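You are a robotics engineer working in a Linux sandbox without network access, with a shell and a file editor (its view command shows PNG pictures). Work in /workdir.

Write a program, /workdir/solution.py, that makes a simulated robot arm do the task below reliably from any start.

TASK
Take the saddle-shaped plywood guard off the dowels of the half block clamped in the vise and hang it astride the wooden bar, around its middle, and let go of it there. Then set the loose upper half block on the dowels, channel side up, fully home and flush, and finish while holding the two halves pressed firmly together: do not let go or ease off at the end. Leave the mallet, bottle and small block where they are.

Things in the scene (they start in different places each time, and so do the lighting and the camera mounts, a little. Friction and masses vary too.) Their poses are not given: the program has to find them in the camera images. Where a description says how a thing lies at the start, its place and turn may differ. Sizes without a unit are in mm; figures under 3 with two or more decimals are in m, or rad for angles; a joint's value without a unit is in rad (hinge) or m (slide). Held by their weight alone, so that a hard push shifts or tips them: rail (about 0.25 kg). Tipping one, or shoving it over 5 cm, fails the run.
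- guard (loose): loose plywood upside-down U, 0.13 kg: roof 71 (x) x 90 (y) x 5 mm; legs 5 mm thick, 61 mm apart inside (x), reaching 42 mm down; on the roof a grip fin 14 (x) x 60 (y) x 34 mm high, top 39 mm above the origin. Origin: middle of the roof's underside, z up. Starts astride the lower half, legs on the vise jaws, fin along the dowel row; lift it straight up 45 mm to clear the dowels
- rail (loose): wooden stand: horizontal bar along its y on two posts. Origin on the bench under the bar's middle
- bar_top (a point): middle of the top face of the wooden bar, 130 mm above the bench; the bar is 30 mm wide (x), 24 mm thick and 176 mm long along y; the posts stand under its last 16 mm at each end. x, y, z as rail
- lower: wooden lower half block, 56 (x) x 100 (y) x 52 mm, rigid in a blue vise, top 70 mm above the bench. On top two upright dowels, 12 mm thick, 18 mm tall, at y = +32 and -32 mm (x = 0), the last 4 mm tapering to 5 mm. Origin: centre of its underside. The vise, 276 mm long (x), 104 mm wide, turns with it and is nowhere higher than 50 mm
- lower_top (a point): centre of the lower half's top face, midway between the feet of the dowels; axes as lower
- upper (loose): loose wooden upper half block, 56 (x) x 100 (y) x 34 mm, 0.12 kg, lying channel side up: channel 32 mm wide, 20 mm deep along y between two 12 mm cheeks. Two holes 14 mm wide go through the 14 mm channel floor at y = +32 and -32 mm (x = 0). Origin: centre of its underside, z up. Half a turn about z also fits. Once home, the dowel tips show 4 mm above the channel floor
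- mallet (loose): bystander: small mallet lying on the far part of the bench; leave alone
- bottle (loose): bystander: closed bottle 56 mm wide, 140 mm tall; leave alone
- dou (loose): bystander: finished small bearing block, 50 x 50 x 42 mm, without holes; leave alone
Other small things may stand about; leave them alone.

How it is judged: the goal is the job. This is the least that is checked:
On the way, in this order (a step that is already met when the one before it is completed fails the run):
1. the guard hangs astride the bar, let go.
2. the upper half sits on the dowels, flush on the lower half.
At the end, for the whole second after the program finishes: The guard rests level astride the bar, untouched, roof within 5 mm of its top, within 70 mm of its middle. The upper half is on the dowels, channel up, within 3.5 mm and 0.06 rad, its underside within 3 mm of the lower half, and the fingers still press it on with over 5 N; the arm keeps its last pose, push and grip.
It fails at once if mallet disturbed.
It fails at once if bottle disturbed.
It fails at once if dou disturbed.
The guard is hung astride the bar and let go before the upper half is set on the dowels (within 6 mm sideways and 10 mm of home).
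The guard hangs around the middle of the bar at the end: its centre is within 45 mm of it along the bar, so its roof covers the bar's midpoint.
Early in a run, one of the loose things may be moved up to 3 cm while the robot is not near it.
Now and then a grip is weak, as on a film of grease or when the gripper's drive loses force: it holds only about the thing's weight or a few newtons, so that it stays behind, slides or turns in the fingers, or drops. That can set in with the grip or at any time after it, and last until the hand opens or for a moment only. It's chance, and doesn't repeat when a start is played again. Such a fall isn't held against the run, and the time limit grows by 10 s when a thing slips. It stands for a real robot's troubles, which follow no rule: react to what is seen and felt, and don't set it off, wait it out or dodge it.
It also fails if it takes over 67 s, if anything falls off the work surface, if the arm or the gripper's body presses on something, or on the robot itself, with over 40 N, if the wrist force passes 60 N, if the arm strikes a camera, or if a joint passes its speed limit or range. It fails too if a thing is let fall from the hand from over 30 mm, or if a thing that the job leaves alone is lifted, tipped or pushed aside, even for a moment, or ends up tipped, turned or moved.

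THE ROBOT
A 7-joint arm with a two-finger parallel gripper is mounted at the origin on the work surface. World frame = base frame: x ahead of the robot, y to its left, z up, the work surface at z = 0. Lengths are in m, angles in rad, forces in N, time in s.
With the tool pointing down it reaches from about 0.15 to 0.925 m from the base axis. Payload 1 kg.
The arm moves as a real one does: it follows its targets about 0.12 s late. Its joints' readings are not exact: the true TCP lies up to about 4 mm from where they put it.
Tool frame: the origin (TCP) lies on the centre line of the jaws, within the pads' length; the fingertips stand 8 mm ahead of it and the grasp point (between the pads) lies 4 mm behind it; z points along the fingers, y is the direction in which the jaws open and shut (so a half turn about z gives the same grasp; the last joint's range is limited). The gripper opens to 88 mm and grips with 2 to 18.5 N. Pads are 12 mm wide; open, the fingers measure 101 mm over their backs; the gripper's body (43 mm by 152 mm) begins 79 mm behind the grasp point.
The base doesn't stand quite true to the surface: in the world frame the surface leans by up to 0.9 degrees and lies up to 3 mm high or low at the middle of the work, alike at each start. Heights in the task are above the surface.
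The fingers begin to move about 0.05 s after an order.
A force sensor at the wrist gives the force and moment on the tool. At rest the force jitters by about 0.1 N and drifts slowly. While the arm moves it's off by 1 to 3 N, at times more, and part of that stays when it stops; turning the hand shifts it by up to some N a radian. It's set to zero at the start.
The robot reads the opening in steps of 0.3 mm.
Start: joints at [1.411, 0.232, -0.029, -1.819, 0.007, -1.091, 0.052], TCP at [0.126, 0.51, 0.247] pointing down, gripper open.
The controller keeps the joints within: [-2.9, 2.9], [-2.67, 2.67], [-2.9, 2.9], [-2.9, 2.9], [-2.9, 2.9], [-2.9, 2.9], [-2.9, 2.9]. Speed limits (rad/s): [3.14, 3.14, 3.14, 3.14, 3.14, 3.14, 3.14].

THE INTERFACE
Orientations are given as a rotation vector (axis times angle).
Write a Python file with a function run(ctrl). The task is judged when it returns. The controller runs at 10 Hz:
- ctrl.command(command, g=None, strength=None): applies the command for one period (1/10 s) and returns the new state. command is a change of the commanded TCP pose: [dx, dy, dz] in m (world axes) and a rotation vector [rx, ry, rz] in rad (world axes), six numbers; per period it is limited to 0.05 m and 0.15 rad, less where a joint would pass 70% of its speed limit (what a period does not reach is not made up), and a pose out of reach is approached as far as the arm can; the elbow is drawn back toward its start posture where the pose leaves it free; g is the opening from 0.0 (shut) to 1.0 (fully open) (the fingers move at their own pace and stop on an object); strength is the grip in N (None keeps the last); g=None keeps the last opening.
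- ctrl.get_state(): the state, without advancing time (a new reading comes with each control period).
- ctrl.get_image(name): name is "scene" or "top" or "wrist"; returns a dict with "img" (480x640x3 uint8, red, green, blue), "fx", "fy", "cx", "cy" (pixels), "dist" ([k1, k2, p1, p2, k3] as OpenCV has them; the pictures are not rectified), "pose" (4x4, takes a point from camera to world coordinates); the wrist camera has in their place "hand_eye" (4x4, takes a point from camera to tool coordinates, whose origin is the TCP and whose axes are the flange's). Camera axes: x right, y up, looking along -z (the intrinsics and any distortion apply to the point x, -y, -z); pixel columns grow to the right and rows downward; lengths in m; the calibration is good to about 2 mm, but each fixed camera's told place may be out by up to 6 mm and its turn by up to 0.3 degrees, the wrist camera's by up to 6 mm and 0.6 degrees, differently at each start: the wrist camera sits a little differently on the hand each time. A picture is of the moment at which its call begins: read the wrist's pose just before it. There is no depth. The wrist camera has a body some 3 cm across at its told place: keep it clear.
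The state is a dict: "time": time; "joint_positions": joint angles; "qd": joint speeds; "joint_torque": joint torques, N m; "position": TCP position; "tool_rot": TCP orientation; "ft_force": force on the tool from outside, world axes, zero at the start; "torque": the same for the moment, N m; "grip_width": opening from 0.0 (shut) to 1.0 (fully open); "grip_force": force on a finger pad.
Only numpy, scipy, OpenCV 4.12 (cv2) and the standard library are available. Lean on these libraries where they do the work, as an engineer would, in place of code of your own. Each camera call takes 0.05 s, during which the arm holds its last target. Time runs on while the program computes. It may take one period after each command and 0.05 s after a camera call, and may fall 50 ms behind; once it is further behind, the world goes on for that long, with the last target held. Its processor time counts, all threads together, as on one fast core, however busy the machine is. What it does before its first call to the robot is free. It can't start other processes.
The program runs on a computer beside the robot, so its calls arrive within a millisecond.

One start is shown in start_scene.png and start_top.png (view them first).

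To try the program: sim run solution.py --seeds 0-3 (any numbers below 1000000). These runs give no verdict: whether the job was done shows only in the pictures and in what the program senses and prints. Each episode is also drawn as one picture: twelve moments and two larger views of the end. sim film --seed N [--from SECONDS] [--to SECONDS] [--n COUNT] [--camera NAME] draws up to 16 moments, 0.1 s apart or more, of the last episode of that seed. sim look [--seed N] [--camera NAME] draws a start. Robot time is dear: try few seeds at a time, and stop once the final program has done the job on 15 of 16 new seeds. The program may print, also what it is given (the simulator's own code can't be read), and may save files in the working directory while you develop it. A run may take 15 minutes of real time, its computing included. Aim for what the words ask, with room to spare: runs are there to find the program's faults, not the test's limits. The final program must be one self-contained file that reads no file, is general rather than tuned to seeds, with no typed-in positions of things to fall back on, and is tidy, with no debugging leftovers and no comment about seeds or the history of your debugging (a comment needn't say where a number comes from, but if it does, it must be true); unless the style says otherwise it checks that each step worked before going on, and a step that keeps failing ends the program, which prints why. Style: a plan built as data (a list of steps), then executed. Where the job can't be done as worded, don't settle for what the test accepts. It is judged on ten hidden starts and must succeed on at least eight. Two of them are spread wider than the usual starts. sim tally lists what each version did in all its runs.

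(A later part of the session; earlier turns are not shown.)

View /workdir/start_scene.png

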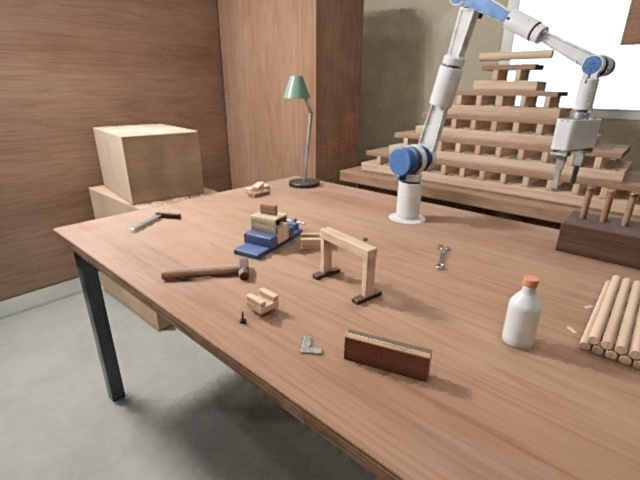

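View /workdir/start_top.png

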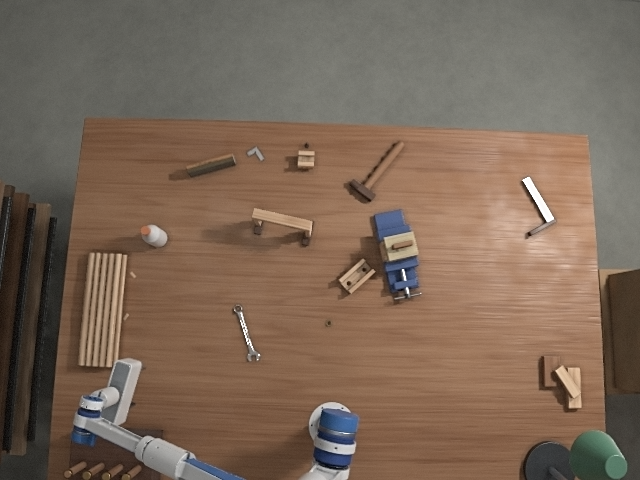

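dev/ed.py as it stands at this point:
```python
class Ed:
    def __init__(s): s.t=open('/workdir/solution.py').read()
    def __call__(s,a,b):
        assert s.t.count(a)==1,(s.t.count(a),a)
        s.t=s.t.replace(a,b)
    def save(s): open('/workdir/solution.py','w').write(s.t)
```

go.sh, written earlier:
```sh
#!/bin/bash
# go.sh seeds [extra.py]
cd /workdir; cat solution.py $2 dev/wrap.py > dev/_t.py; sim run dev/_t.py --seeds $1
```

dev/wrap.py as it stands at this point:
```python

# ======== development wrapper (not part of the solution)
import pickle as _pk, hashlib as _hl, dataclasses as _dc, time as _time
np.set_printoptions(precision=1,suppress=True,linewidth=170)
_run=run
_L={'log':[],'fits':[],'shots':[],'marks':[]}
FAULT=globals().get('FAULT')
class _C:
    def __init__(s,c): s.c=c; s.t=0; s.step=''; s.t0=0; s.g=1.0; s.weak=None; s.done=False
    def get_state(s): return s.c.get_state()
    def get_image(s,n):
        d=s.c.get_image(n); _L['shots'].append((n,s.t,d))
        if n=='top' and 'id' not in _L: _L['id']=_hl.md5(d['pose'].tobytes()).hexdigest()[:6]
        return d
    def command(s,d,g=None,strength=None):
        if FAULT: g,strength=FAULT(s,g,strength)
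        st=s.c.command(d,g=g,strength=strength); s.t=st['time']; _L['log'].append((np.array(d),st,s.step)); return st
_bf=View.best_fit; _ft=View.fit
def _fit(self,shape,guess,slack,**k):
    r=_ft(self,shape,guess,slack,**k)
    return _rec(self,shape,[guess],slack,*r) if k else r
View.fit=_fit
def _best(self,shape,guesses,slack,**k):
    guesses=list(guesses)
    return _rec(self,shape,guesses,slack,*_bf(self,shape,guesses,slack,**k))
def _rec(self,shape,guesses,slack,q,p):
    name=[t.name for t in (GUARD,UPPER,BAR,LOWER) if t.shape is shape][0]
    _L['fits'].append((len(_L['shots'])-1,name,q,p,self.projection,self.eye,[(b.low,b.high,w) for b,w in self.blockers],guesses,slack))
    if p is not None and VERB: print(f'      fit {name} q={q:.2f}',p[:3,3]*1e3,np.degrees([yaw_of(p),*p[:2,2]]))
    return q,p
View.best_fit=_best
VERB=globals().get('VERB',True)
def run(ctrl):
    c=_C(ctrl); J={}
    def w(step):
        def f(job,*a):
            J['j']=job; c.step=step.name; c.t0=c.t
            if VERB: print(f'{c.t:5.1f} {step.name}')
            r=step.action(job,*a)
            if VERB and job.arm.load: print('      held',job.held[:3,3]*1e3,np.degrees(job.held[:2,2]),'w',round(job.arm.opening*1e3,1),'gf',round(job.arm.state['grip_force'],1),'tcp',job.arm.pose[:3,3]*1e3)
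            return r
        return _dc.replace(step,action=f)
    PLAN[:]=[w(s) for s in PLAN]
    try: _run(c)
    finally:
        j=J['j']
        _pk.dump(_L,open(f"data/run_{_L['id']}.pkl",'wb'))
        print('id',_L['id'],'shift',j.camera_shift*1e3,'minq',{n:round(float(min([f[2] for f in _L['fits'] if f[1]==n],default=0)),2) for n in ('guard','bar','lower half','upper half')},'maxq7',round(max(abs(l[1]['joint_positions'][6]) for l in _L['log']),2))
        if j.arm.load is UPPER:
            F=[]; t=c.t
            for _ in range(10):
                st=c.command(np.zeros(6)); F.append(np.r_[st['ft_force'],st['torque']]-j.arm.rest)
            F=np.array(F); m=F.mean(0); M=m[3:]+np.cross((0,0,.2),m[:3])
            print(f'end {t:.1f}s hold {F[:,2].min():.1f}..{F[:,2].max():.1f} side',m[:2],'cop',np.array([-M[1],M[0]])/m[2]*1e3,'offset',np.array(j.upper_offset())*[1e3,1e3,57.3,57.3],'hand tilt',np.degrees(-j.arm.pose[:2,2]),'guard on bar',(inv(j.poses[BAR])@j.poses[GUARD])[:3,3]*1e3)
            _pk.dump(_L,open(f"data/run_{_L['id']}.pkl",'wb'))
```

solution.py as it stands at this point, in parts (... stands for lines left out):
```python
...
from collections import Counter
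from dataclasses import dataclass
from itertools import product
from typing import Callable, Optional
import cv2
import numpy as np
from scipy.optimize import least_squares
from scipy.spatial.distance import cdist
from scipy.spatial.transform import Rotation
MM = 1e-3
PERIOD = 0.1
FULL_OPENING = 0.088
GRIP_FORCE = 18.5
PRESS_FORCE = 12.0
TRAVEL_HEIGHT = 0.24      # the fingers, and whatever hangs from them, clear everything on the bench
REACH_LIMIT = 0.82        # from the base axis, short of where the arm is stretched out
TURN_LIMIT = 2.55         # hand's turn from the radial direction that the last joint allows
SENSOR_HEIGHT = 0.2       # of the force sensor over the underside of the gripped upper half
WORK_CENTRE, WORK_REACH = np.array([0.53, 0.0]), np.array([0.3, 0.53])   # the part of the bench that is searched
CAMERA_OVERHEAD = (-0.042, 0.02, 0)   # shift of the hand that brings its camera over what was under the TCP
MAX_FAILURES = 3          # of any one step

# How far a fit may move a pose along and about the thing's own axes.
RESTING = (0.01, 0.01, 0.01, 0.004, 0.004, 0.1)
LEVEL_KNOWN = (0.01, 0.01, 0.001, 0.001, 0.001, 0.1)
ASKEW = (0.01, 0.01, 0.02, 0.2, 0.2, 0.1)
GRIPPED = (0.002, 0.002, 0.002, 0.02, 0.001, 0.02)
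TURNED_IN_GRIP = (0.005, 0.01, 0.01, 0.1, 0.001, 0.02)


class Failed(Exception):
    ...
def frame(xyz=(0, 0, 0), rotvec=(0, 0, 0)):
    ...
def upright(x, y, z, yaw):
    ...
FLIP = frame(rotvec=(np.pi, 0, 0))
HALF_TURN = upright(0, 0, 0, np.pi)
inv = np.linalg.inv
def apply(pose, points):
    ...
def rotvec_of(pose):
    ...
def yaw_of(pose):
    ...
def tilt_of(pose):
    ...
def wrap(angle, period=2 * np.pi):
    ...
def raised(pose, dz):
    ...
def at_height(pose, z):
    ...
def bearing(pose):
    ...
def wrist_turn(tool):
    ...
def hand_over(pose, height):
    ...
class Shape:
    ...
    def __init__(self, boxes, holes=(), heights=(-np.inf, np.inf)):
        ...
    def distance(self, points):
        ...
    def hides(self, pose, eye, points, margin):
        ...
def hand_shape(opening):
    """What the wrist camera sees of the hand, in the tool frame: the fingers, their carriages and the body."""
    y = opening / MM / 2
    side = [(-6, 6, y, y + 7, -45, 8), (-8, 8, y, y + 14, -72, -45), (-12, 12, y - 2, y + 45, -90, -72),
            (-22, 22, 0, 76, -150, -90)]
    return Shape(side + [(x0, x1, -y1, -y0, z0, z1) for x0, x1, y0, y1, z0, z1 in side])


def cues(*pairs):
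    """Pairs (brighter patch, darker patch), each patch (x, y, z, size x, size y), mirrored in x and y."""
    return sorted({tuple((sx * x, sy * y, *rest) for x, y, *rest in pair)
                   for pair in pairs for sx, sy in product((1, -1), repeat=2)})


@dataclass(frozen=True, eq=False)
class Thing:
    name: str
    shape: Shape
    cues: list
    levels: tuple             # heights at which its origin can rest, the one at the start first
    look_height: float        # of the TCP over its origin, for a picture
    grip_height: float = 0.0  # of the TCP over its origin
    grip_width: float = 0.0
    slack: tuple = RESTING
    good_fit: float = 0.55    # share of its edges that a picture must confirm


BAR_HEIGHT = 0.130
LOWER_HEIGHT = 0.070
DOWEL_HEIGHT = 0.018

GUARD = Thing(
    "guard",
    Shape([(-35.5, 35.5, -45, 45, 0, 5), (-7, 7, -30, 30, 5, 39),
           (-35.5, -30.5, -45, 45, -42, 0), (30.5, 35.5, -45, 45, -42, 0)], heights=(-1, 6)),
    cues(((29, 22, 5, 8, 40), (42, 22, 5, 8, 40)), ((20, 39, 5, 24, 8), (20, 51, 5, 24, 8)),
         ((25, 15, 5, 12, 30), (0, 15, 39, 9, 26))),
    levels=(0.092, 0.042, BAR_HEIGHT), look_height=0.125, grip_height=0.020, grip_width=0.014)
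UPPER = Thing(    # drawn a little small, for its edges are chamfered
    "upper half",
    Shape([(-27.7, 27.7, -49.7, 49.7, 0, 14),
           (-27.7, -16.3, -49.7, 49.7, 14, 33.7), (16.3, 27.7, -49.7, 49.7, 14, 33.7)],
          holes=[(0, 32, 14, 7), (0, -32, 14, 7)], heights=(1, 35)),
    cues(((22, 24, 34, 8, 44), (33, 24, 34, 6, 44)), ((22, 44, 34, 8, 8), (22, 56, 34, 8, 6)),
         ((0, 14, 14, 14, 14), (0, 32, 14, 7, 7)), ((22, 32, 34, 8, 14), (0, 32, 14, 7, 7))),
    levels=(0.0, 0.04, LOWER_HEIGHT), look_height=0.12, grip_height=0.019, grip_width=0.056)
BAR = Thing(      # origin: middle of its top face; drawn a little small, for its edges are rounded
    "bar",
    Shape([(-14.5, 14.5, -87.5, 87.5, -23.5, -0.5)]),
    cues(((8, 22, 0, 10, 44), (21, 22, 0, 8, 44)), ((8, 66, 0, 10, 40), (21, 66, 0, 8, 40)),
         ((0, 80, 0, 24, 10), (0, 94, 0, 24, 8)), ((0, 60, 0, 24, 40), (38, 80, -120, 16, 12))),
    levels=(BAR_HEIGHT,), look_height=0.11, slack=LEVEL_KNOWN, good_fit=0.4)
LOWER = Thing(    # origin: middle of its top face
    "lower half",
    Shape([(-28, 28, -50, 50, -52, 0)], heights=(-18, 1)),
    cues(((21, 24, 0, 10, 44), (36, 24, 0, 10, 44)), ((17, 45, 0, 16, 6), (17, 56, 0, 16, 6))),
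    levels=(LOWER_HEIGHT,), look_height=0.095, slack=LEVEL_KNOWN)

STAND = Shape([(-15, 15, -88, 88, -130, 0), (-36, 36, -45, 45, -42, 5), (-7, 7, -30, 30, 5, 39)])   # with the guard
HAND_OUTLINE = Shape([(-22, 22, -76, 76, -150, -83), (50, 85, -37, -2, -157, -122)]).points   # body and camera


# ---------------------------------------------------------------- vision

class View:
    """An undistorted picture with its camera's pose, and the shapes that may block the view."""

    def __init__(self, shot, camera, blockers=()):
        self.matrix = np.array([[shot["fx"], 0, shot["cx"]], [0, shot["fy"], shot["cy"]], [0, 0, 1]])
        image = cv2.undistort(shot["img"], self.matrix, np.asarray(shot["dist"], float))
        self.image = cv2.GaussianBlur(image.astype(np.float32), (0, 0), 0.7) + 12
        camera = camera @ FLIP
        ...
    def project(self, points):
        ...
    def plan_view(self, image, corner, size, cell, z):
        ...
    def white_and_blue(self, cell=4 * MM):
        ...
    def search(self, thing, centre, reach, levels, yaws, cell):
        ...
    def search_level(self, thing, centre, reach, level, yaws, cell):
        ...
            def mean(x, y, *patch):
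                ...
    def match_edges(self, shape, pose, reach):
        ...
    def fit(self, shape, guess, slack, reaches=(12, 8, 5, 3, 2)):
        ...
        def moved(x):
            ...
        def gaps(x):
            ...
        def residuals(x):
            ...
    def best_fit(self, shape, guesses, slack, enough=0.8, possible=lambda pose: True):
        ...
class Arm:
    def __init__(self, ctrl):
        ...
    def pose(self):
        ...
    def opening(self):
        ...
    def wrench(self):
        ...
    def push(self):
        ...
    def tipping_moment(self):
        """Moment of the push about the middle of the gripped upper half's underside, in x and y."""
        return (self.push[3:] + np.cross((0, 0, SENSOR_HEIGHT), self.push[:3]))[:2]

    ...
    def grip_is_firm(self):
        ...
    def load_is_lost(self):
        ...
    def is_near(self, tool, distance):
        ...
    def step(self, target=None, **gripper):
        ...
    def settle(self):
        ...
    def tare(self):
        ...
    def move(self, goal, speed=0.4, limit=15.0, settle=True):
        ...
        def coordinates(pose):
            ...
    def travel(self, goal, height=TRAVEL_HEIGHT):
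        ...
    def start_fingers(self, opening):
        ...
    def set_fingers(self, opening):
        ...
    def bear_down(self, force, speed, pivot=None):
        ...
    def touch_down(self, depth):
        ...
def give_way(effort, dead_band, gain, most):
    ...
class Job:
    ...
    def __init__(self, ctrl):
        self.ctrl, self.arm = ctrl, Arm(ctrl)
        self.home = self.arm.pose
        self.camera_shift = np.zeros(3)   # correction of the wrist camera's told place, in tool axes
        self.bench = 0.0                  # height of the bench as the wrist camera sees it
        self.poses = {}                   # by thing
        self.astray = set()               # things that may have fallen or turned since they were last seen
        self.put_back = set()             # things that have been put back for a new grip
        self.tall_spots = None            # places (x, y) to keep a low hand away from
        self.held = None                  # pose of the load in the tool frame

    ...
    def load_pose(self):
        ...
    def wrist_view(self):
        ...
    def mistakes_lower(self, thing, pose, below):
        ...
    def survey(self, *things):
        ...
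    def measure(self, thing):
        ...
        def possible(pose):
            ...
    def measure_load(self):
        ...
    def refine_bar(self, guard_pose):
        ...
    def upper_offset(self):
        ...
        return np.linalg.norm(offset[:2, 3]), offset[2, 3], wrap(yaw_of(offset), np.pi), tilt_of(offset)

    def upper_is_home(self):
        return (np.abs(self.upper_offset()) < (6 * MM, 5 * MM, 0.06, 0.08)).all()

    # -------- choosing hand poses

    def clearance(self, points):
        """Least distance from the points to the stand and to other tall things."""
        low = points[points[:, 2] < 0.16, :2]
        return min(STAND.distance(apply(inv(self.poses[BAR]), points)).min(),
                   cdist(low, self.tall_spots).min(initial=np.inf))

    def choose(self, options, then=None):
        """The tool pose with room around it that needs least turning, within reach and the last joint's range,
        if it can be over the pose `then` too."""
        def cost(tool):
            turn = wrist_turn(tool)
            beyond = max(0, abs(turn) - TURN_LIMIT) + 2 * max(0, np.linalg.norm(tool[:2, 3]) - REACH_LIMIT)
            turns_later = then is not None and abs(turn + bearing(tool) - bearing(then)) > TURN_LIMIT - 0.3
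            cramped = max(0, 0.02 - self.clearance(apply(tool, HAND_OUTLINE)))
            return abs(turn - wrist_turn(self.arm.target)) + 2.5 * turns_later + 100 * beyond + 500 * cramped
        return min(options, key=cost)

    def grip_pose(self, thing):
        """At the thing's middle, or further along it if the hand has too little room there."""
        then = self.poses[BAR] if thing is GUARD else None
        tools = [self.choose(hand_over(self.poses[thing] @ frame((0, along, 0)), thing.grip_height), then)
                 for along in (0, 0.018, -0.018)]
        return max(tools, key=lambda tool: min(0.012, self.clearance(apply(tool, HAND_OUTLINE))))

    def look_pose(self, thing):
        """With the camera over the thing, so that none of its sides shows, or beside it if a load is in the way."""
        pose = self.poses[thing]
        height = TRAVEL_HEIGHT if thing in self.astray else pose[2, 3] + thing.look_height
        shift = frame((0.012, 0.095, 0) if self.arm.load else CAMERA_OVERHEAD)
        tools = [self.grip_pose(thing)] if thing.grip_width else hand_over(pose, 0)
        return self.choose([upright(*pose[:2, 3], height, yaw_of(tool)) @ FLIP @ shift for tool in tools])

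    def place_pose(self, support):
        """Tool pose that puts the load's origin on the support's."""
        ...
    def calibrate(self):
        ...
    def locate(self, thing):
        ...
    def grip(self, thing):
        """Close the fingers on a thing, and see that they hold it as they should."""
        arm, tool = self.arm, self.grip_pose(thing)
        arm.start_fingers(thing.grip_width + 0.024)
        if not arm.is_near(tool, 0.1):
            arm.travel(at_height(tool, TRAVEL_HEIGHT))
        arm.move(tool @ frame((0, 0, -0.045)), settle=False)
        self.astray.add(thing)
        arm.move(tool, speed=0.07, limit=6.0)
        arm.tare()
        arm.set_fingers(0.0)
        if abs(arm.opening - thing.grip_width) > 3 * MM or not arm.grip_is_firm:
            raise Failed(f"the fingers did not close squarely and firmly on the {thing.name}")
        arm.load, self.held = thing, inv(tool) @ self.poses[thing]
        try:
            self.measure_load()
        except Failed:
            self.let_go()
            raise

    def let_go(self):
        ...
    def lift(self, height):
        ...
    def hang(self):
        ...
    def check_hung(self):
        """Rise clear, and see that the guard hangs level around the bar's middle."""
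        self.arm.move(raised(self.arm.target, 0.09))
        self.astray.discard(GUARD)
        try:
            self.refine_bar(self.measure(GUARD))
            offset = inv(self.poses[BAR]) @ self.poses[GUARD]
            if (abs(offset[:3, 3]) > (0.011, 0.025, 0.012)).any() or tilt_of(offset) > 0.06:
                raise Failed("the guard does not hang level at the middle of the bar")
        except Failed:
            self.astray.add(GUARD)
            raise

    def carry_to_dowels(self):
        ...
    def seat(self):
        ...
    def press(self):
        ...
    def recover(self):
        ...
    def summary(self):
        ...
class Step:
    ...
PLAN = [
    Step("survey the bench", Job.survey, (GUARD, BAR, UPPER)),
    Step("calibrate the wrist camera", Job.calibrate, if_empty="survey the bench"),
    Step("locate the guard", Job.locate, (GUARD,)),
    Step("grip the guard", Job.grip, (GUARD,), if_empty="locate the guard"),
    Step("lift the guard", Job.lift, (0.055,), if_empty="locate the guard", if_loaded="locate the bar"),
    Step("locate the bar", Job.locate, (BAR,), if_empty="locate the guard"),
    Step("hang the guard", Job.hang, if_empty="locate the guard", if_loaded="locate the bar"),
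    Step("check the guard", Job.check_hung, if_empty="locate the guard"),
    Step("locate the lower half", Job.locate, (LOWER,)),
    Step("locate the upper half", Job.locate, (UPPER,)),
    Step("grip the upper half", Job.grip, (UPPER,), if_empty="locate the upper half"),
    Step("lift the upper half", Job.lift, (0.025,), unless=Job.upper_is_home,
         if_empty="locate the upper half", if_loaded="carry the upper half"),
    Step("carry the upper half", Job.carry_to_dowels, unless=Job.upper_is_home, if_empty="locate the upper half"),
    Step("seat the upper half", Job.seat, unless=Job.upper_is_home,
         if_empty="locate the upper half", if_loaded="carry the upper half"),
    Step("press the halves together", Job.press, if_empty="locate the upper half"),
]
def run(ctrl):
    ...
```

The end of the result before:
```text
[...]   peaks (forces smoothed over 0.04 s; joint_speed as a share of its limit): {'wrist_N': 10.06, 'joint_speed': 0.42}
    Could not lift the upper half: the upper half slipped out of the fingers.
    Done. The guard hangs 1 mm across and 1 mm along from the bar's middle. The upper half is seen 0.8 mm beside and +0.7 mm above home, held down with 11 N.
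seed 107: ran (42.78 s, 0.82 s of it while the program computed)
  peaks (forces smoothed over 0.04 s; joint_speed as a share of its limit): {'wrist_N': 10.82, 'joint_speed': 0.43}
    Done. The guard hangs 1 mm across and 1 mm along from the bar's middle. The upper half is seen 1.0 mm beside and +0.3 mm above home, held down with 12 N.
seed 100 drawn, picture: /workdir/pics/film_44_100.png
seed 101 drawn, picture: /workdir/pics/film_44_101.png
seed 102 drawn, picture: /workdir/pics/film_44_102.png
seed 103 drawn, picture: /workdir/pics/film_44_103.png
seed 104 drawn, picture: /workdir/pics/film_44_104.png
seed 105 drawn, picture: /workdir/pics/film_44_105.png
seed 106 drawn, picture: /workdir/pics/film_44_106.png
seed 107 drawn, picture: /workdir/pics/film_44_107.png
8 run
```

```bash
cd /workdir; sim run solution.py --seeds 108-115 | grep -v -e printed -e drawn; python3 - <<'E'
import cv2,glob,numpy as np
for k,r in enumerate((range(100,108),range(108,116))):
    ims=[]
    for s in r:
        im=cv2.imread(glob.glob(f'pics/film_*_{s}.png')[0])[675:]
        t=np.hstack([im[130:450,210:490],im[130:450,640:1160]]); cv2.putText(t,str(s),(5,20),0,.7,(255,255,255),2); ims.append(t)
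    cv2.imwrite(f'pics/end{k}.png',np.vstack([np.hstack(ims[i:i+2]) for i in range(0,8,2)]))
E
```

View /workdir/pics/end0.png

View /workdir/pics/end1.png

```text
seed 108: ran (36.03 s, 0.88 s of it while the program computed)
  peaks (forces smoothed over 0.04 s; joint_speed as a share of its limit): {'wrist_N': 14.56, 'joint_speed': 0.45}
    Done. The guard hangs 0 mm across and 2 mm along from the bar's middle. The upper half is seen 0.6 mm beside and +0.9 mm above home, held down with 13 N.
seed 109: ran (39.11 s, 0.71 s of it while the program computed)
  peaks (forces smoothed over 0.04 s; joint_speed as a share of its limit): {'wrist_N': 10.33, 'joint_speed': 0.43}
    Done. The guard hangs 3 mm across and 3 mm along from the bar's middle. The upper half is seen 0.5 mm beside and +0.8 mm above home, held down with 11 N.
seed 110: ran (37.55 s, 1.1 s of it while the program computed)
  peaks (forces smoothed over 0.04 s; joint_speed as a share of its limit): {'wrist_N': 12.75, 'joint_speed': 0.45}
    Done. The guard hangs 2 mm across and 3 mm along from the bar's middle. The upper half is seen 0.5 mm beside and +0.9 mm above home, held down with 11 N.
seed 111: ran (38.73 s, 0.93 s of it while the program computed)
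  peaks (forces smoothed over 0.04 s; joint_speed as a share of its limit): {'wrist_N': 15.81, 'joint_speed': 0.46}
    Done. The guard hangs 2 mm across and 3 mm along from the bar's middle. The upper half is seen 0.5 mm beside and -0.1 mm above home, held down with 12 N.
seed 112: ran (40.01 s, 0.71 s of it while the program computed)
  peaks (forces smoothed over 0.04 s; joint_speed as a share of its limit): {'wrist_N': 13.44, 'joint_speed': 0.42}
    Done. The guard hangs 1 mm across and 0 mm along from the bar's middle. The upper half is seen 0.3 mm beside and +0.3 mm above home, held down with 12 N.
seed 113: ran (37.12 s, 0.57 s of it while the program computed)
  peaks (forces smoothed over 0.04 s; joint_speed as a share of its limit): {'wrist_N': 12.16, 'joint_speed': 0.44}
    Done. The guard hangs 1 mm across and 0 mm along from the bar's middle. The upper half is seen 0.7 mm beside and +0.3 mm above home, held down with 11 N.
seed 114: stopped at 25.32 s: the force at the wrist passed 60 N (25.32 s, 0.92 s of it while the program computed)
  peaks (forces smoothed over 0.04 s; joint_speed as a share of its limit): {'wrist_N': 60.37, 'joint_speed': 0.48}
seed 115: ran (41.45 s, 0.8 s of it while the program computed)
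  peaks (forces smoothed over 0.04 s; joint_speed as a share of its limit): {'wrist_N': 16.7, 'joint_speed': 0.64}
    Done. The guard hangs 0 mm across and 1 mm along from the bar's middle. The upper half is seen 0.7 mm beside and -0.2 mm above home, held down with 12 N.
8 run
```

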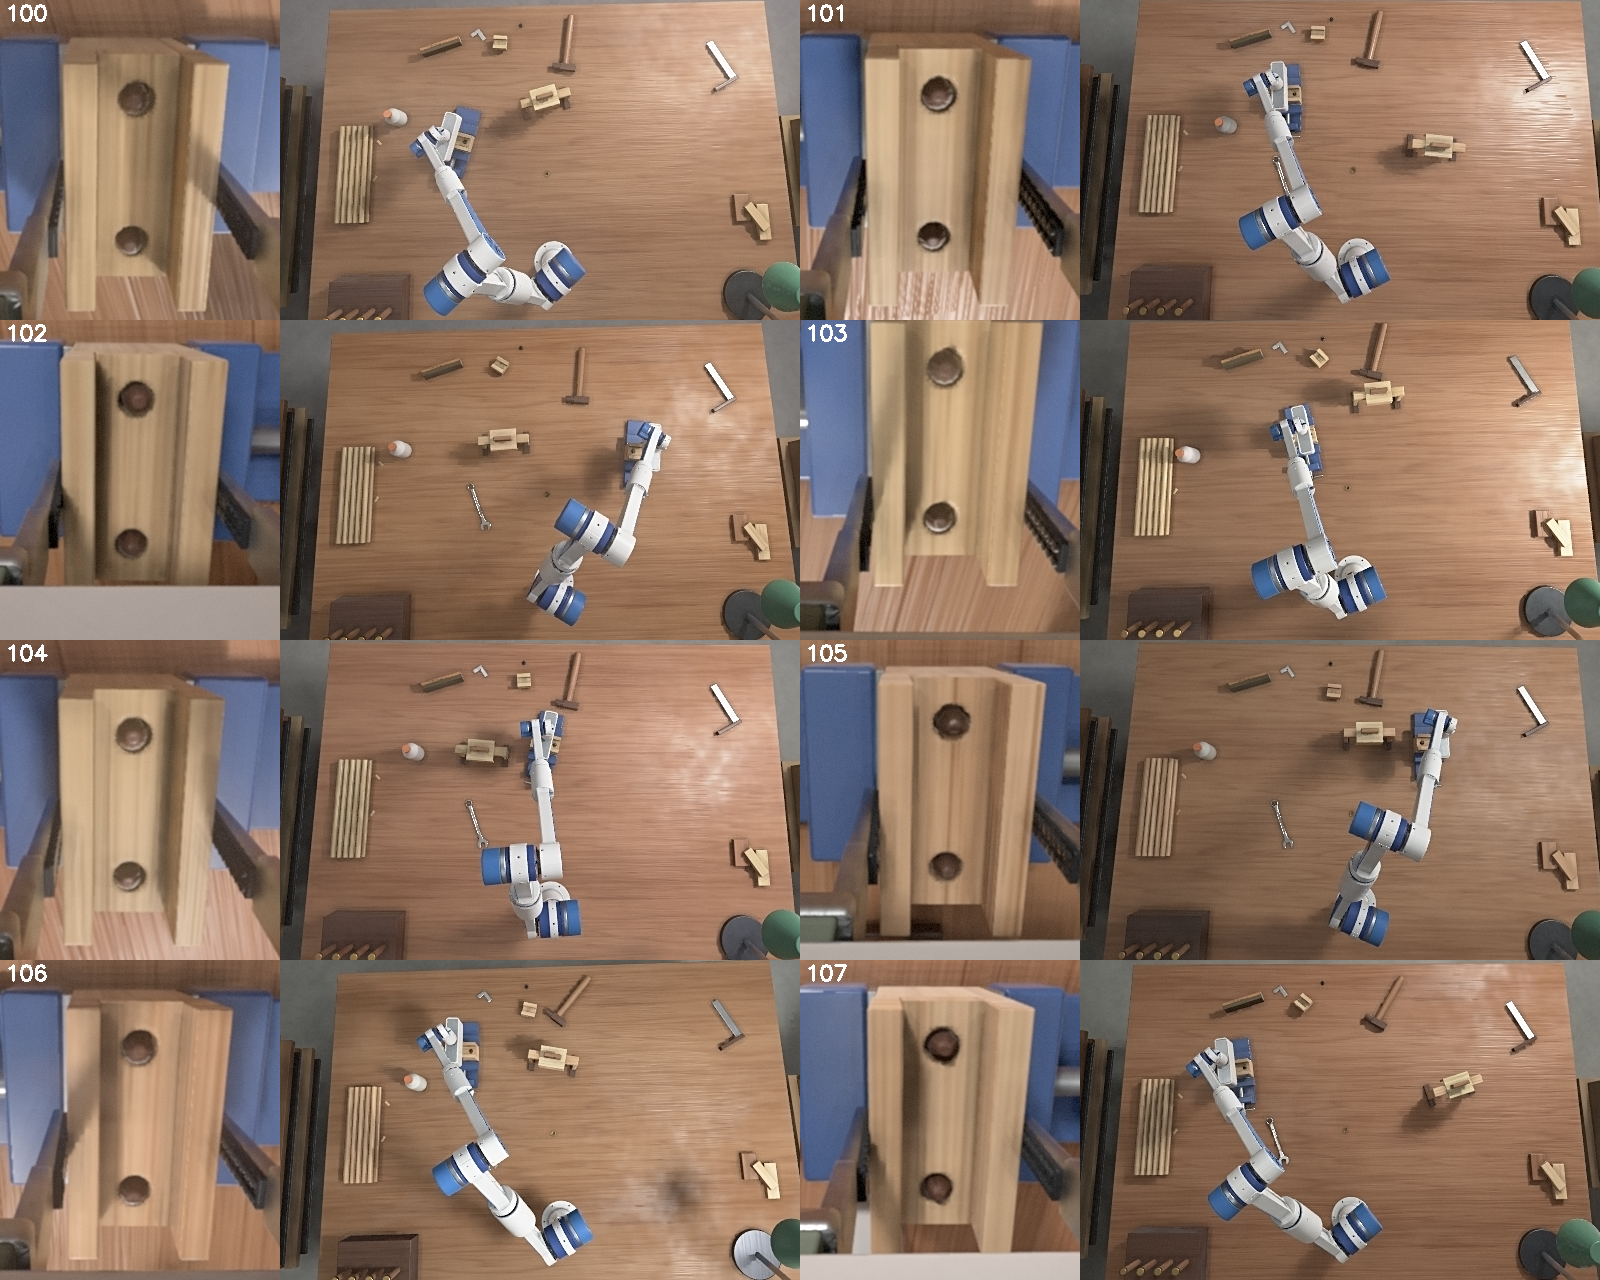

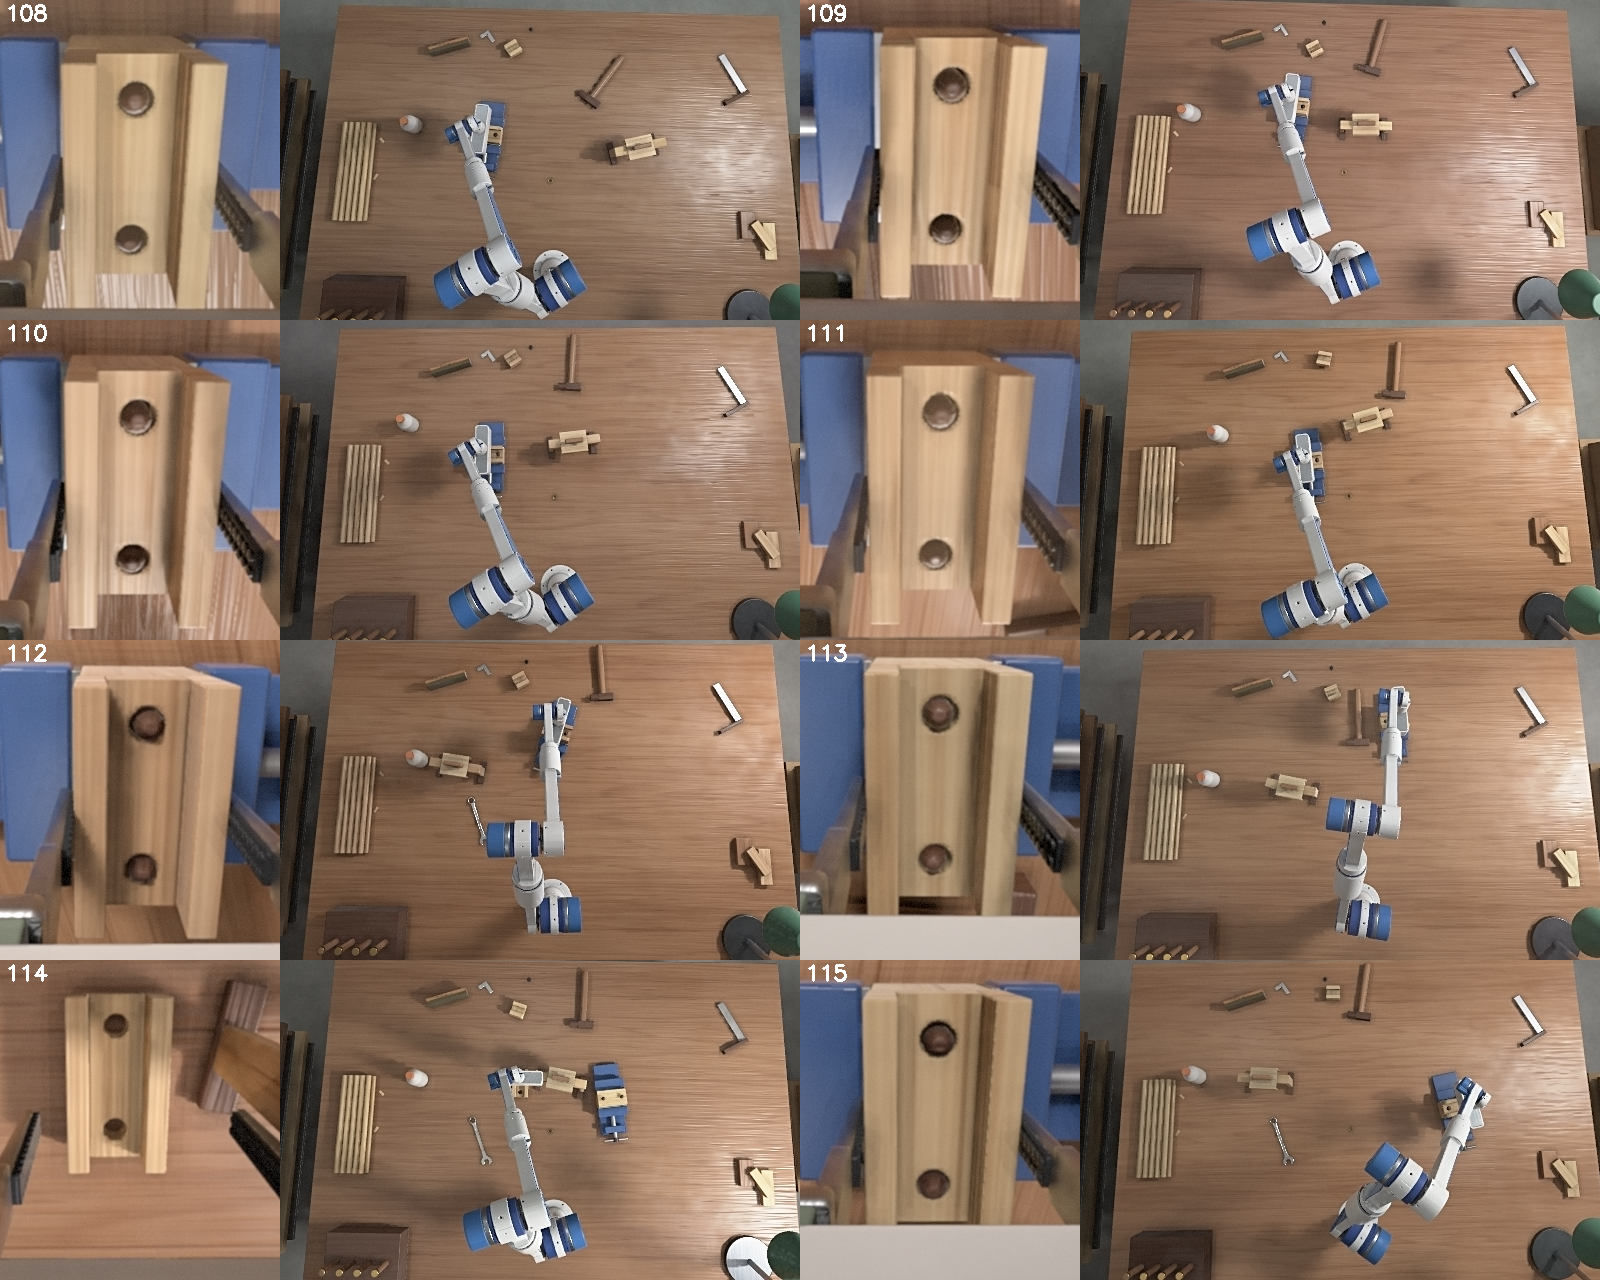

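```bash
cd /workdir; sim film --seed 114 --from 23.8 --to 25.3 --n 6 --camera scene; sim film --seed 114 --from 23.8 --to 25.3 --n 6 --camera wrist; ls -t pics | head -3
```

```text
picture: /workdir/pics/part_1_114.png
picture: /workdir/pics/part_2_114.png
part_2_114.png
part_1_114.png
end1.png
```

View /workdir/pics/part_1_114.png

View /workdir/pics/part_2_114.png

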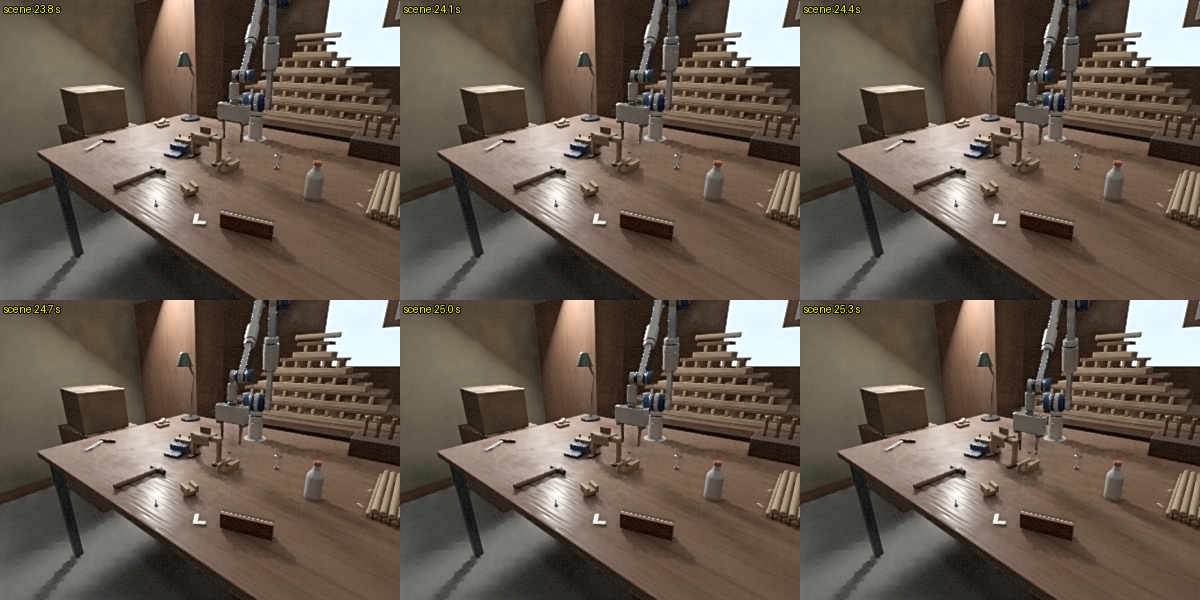

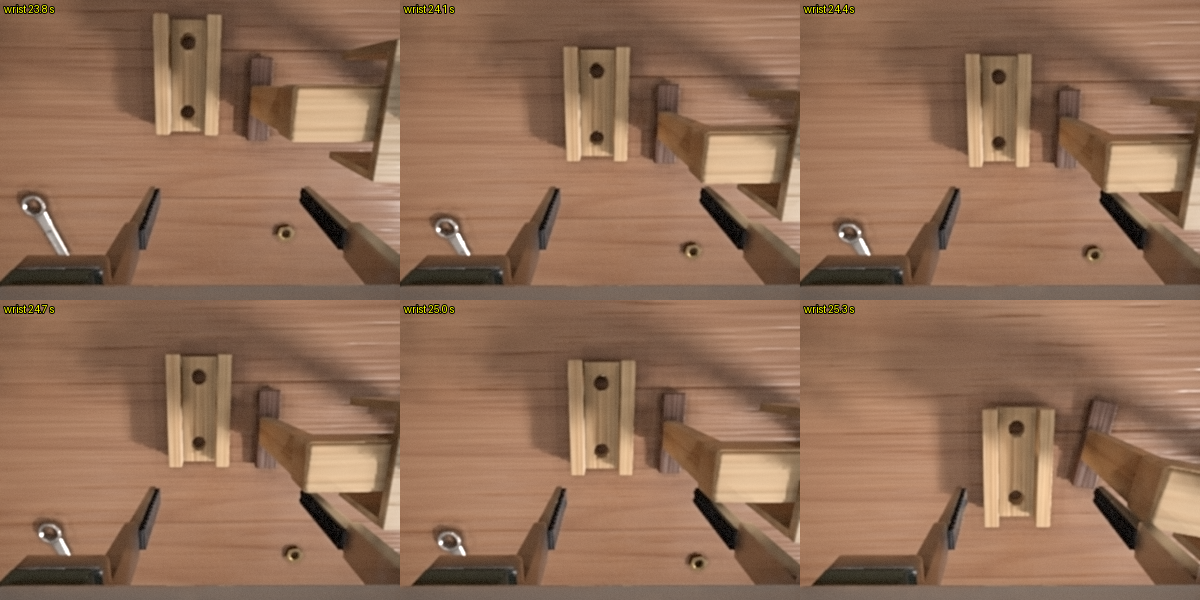

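```bash
cd /workdir; cp solution.py dev/v1.py; python3 - <<'E'
import sys; sys.path.insert(0,'dev')
from ed import Ed
rep=Ed()
rep("SENSOR_HEIGHT = 0.2       # of the force sensor over the underside of the gripped upper half\n",
    "SENSOR_DISTANCE = 0.18    # of the force sensor behind the TCP\nJAW_MARGIN = 0.016        # how much wider than a thing the jaws open to take it\n")
rep("""
# How far a fit may move""","""
# Ways to take a thing, the best first: the hand's shift along it, and its lean about the jaws' axis.
STANCES = [(0, 0), (-0.018, 0), (0.018, 0), (-0.012, 0.25), (-0.018, 0.45)]

# How far a fit may move""")
rep("y - 2, y + 45, -90, -72)","y - 2, y + 28, -90, -72)")
rep("look_height=0.12, grip_height=0.019","look_height=0.19, grip_height=0.019")
a=rep.t.index("STAND = Shape("); b=rep.t.index("\n\n\n# ---------------------------------------------------------------- vision")
rep.t=rep.t[:a]+'''# Obstacles about the bar's origin, solid down to the bench, so that room at a pose is room all the way down to it.
STAND_BOXES = [(-15, 15, -88, 88, -130, 0), (-46, 46, 69, 91, -130, -120), (-46, 46, -91, -69, -130, -120)]
STAND = Shape(STAND_BOXES)
STAND_WITH_GUARD = Shape(STAND_BOXES + [(-36, 36, -45, 45, -130, 5), (-7, 7, -30, 30, 5, 39)])
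# Points on the gripper's body, its camera and the fingers opened for the upper half.
HAND_OUTLINE = np.vstack([Shape([(-22, 22, -76, 76, -150, -83), (50, 85, -37, -2, -157, -122)]).points,
                          hand_shape(UPPER.grip_width + JAW_MARGIN).points])'''+rep.t[b:]
rep('''        """Moment of the push about the middle of the gripped upper half's underside, in x and y."""
        return (self.push[3:] + np.cross((0, 0, SENSOR_HEIGHT), self.push[:3]))[:2]
''','''        """Moment of the push, in x and y, about the point of the load's underside that lies below the TCP."""
        lever = (0, 0, self.load.grip_height) - SENSOR_DISTANCE * self.pose[:3, 2]
        return (self.push[3:] + np.cross(lever, self.push[:3]))[:2]
''')
rep("""        self.tall_spots = None ""","""        self.stand = STAND                # as an obstacle
        self.tall_spots = None """)
a=rep.t.index("    def clearance(self, points)"); b=rep.t.index("    def choose(self")
rep.t=rep.t[:a]+'''    def stand_clearance(self, points):
        return self.stand.distance(apply(inv(self.poses[BAR]), points)).min()

    def clearance(self, points):
        """Least distance from the points to the stand and to other tall things."""
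        low = points[points[:, 2] < 0.16, :2]
        return min(self.stand_clearance(points), cdist(low, self.tall_spots).min(initial=np.inf))

'''+rep.t[b:]
a=rep.t.index("    def grip_pose(self"); b=rep.t.index("    def look_pose(self")
rep.t=rep.t[:a]+'''    def grip_pose(self, thing):
        """The first stance that leaves ample room around the hand, or else the one that leaves most."""
        def room(tool):
            points = apply(tool, HAND_OUTLINE)
            return [min(3, gap // (4 * MM)) for gap in (self.stand_clearance(points), self.clearance(points))]

        then = self.poses[BAR] if thing is GUARD else None
        tools = hand_over(self.poses[thing], thing.grip_height)
        return max((self.choose([tool @ frame((shift, 0, 0), (0, lean, 0)) for tool in tools], then)
                    for shift, lean in STANCES), key=room)

'''+rep.t[b:]
a=rep.t.index("        arm.start_fingers(thing.grip_width + 0.024)"); b=rep.t.index("        self.astray.add(thing)\n        arm.move(tool, speed")
rep.t=rep.t[:a]+'''        room = self.stand_clearance(apply(tool, HAND_OUTLINE))
        if room < 3 * MM:
            raise Failed(f"the {thing.name} lies too close to the stand for the hand to reach it")
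        above = frame(0.035 * self.poses[thing][:3, 2]) @ tool
        arm.start_fingers(thing.grip_width + JAW_MARGIN)
        arm.move(at_height(above, arm.target[2, 3]), settle=room < 0.03)
        arm.move(above, speed=0.3 if room > 0.03 else 0.07, limit=6.0, settle=False)
'''+rep.t[b:]
rep("""            self.astray.add(GUARD)
            raise
""","""            self.astray.add(GUARD)
            raise
        self.stand = STAND_WITH_GUARD
""")
rep.save()
w=open('dev/wrap.py').read().replace("np.cross((0,0,.2),m[:3])","np.cross((0,0,.019)-.18*j.arm.pose[:3,2],m[:3])")
w=w.replace("VERB=globals()","""_gp0=Job.grip_pose
def _gp1(self,thing):
    t=_gp0(self,thing); h=inv(t)@self.poses[thing]
    if thing is UPPER: print('      stance',h[:3,3]*1e3,round(np.degrees(tilt_of(h))),'room',round(self.stand_clearance(apply(t,HAND_OUTLINE))*1e3),'rel',(inv(self.poses[BAR])@self.poses[thing])[:2,3]*1e3)
    return t
Job.grip_pose=_gp1
VERB=globals()""")
open('dev/wrap.py','w').write(w)
E
awk 'length>120' solution.py; dev/go.sh 114 | sed -n '1,2p;/locate the lower/,$p'
```

```text
seed 114: ran (29.16 s, 0.61 s of it while the program computed)
  peaks (forces smoothed over 0.04 s; joint_speed as a share of its limit): {'wrist_N': 7.18, 'joint_speed': 0.48}
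     17.9 locate the lower half
          fit lower half q=0.93 [ 424.6 -193.9   71.3] [ 6.6 -0.   0. ]
     20.0 locate the upper half
          stance [ 0.  0. 19.] 0 room 0 rel [-17.  135.2]
          fit upper half q=0.94 [473.5 129.3   3.6] [-91.  -0.  -0.]
          stance [ 0. -0. 19.] 0 room 0 rel [ 16.5 147.1]
          fit upper half q=0.95 [473.7 129.7   3.4] [-91.  -0.  -0.]
     24.3 grip the upper half
          stance [ 0.  0. 19.] 0 room 0 rel [ 16.7 147.5]
    Could not grip the upper half: the upper half lies too close to the stand for the hand to reach it.
     25.4 locate the upper half
          stance [ 0.  0. 19.] 0 room 0 rel [ 16.7 147.5]
          fit upper half q=0.94 [473.7 129.7   3.4] [-90.9  -0.   -0. ]
     26.1 grip the upper half
          stance [ 0.  0. 19.] 0 room 0 rel [ 16.7 147.5]
    Could not grip the upper half: the upper half lies too close to the stand for the hand to reach it.
     27.1 locate the upper half
          stance [ 0.  0. 19.] 0 room 0 rel [ 16.7 147.5]
          fit upper half q=0.93 [473.7 129.7   3.5] [-91.  -0.  -0.]
     27.8 grip the upper half
          stance [-0. -0. 19.] 0 room 0 rel [ 16.7 147.5]
    Could not grip the upper half: the upper half lies too close to the stand for the hand to reach it.
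    Giving up: this step has failed 3 times.
    id bc2b1d shift [1.5 0.1 0. ] minq {'guard': 0.78, 'bar': 0.88, 'lower half': 0.93, 'upper half': 0.93} maxq7 1.6
seed 114 drawn, picture: /workdir/pics/film_53_114.png
1 run
```

```bash
cd /workdir; python3 - <<'E'
import sys; sys.path.insert(0,'dev')
from ed import Ed
rep=Ed()
rep("(-0.012, 0.25), (-0.018, 0.45)]","(-0.012, 0.25), (0.012, -0.25), (-0.018, 0.45), (0.018, -0.45)]")
rep.save()
E
dev/go.sh 114 | sed -n '1,2p;/locate the lower/,$p'; cp $(ls -t pics/film_*_114.png | head -1) pics/m.png
```

View /workdir/pics/m.png

```text
seed 114: ran (42.38 s, 0.88 s of it while the program computed)
  peaks (forces smoothed over 0.04 s; joint_speed as a share of its limit): {'wrist_N': 13.74, 'joint_speed': 0.48}
     18.0 locate the lower half
          fit lower half q=0.93 [ 424.6 -193.9   71.3] [ 6.6 -0.   0. ]
     20.1 locate the upper half
          stance [ 0.  0. 19.] 0 room 0 rel [-16.9 135.1]
          fit upper half q=0.94 [473.5 129.3   3.5] [-91.  -0.  -0.]
          stance [-7.9  0.  24.9] 26 room 13 rel [ 16.5 147. ]
          fit upper half q=0.95 [473.7 129.7   3.5] [-91.  -0.  -0.]
     24.5 grip the upper half
          stance [-7.9  0.  24.9] 26 room 13 rel [ 16.8 147.5]
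          fit upper half q=0.80 [472.2 130.4   1.1] [-90.7   0.6  -0. ]
          held [-8.3 -0.6 28.3] [-24.9   0. ] w 55.9 gf 18.5 tcp [491.9 129.4  22.9]
     29.9 lift the upper half
          fit upper half q=0.81 [471.2 130.3  25.1] [-90.8   0.6  -0.1]
          held [-8.7 -0.4 29.2] [-24.9   0. ] w 55.9 gf 18.5 tcp [491.7 129.5  47.7]
     30.6 carry the upper half
          fit upper half q=0.84 [ 424.8 -194.1  107.2] [-173.3    0.1   -0.7]
          held [-8.5 -0.4 29.3] [-24.9   0. ] w 55.9 gf 18.5 tcp [ 426.7 -214.3  129.9]
     34.6 seat the upper half
          fit upper half q=0.84 [ 424.8 -193.7   71.8] [-173.3    0.1   -0.6]
          held [-8.5 -0.4 29.3] [-24.9   0. ] w 55.9 gf 18.5 tcp [ 426.7 -214.    94.4]
     37.7 press the halves together
          fit upper half q=0.87 [ 425.1 -194.    71.2] [-173.4    0.7   -0.2]
          held [-8.5 -0.4 29.3] [-24.9   0. ] w 55.9 gf 18.5 tcp [ 427.3 -214.1   94. ]
    Done. The guard hangs 0 mm across and 1 mm along from the bar's middle. The upper half is seen 0.4 mm beside and -0.0 mm above home, held down with 12 N.
    id bc2b1d shift [1.5 0.1 0. ] minq {'guard': 0.81, 'bar': 0.86, 'lower half': 0.93, 'upper half': 0.8} maxq7 1.6
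    end 40.1s hold 11.9..12.1 side [-0.7  0.2] cop [ 3.5 -1.2] offset [ 0.4 -0.  -0.   0.8] hand tilt [  3.4 -24.3] guard on bar [-0.4 -0.9 -2.7]
seed 114 drawn, picture: /workdir/pics/film_54_114.png
1 run
```

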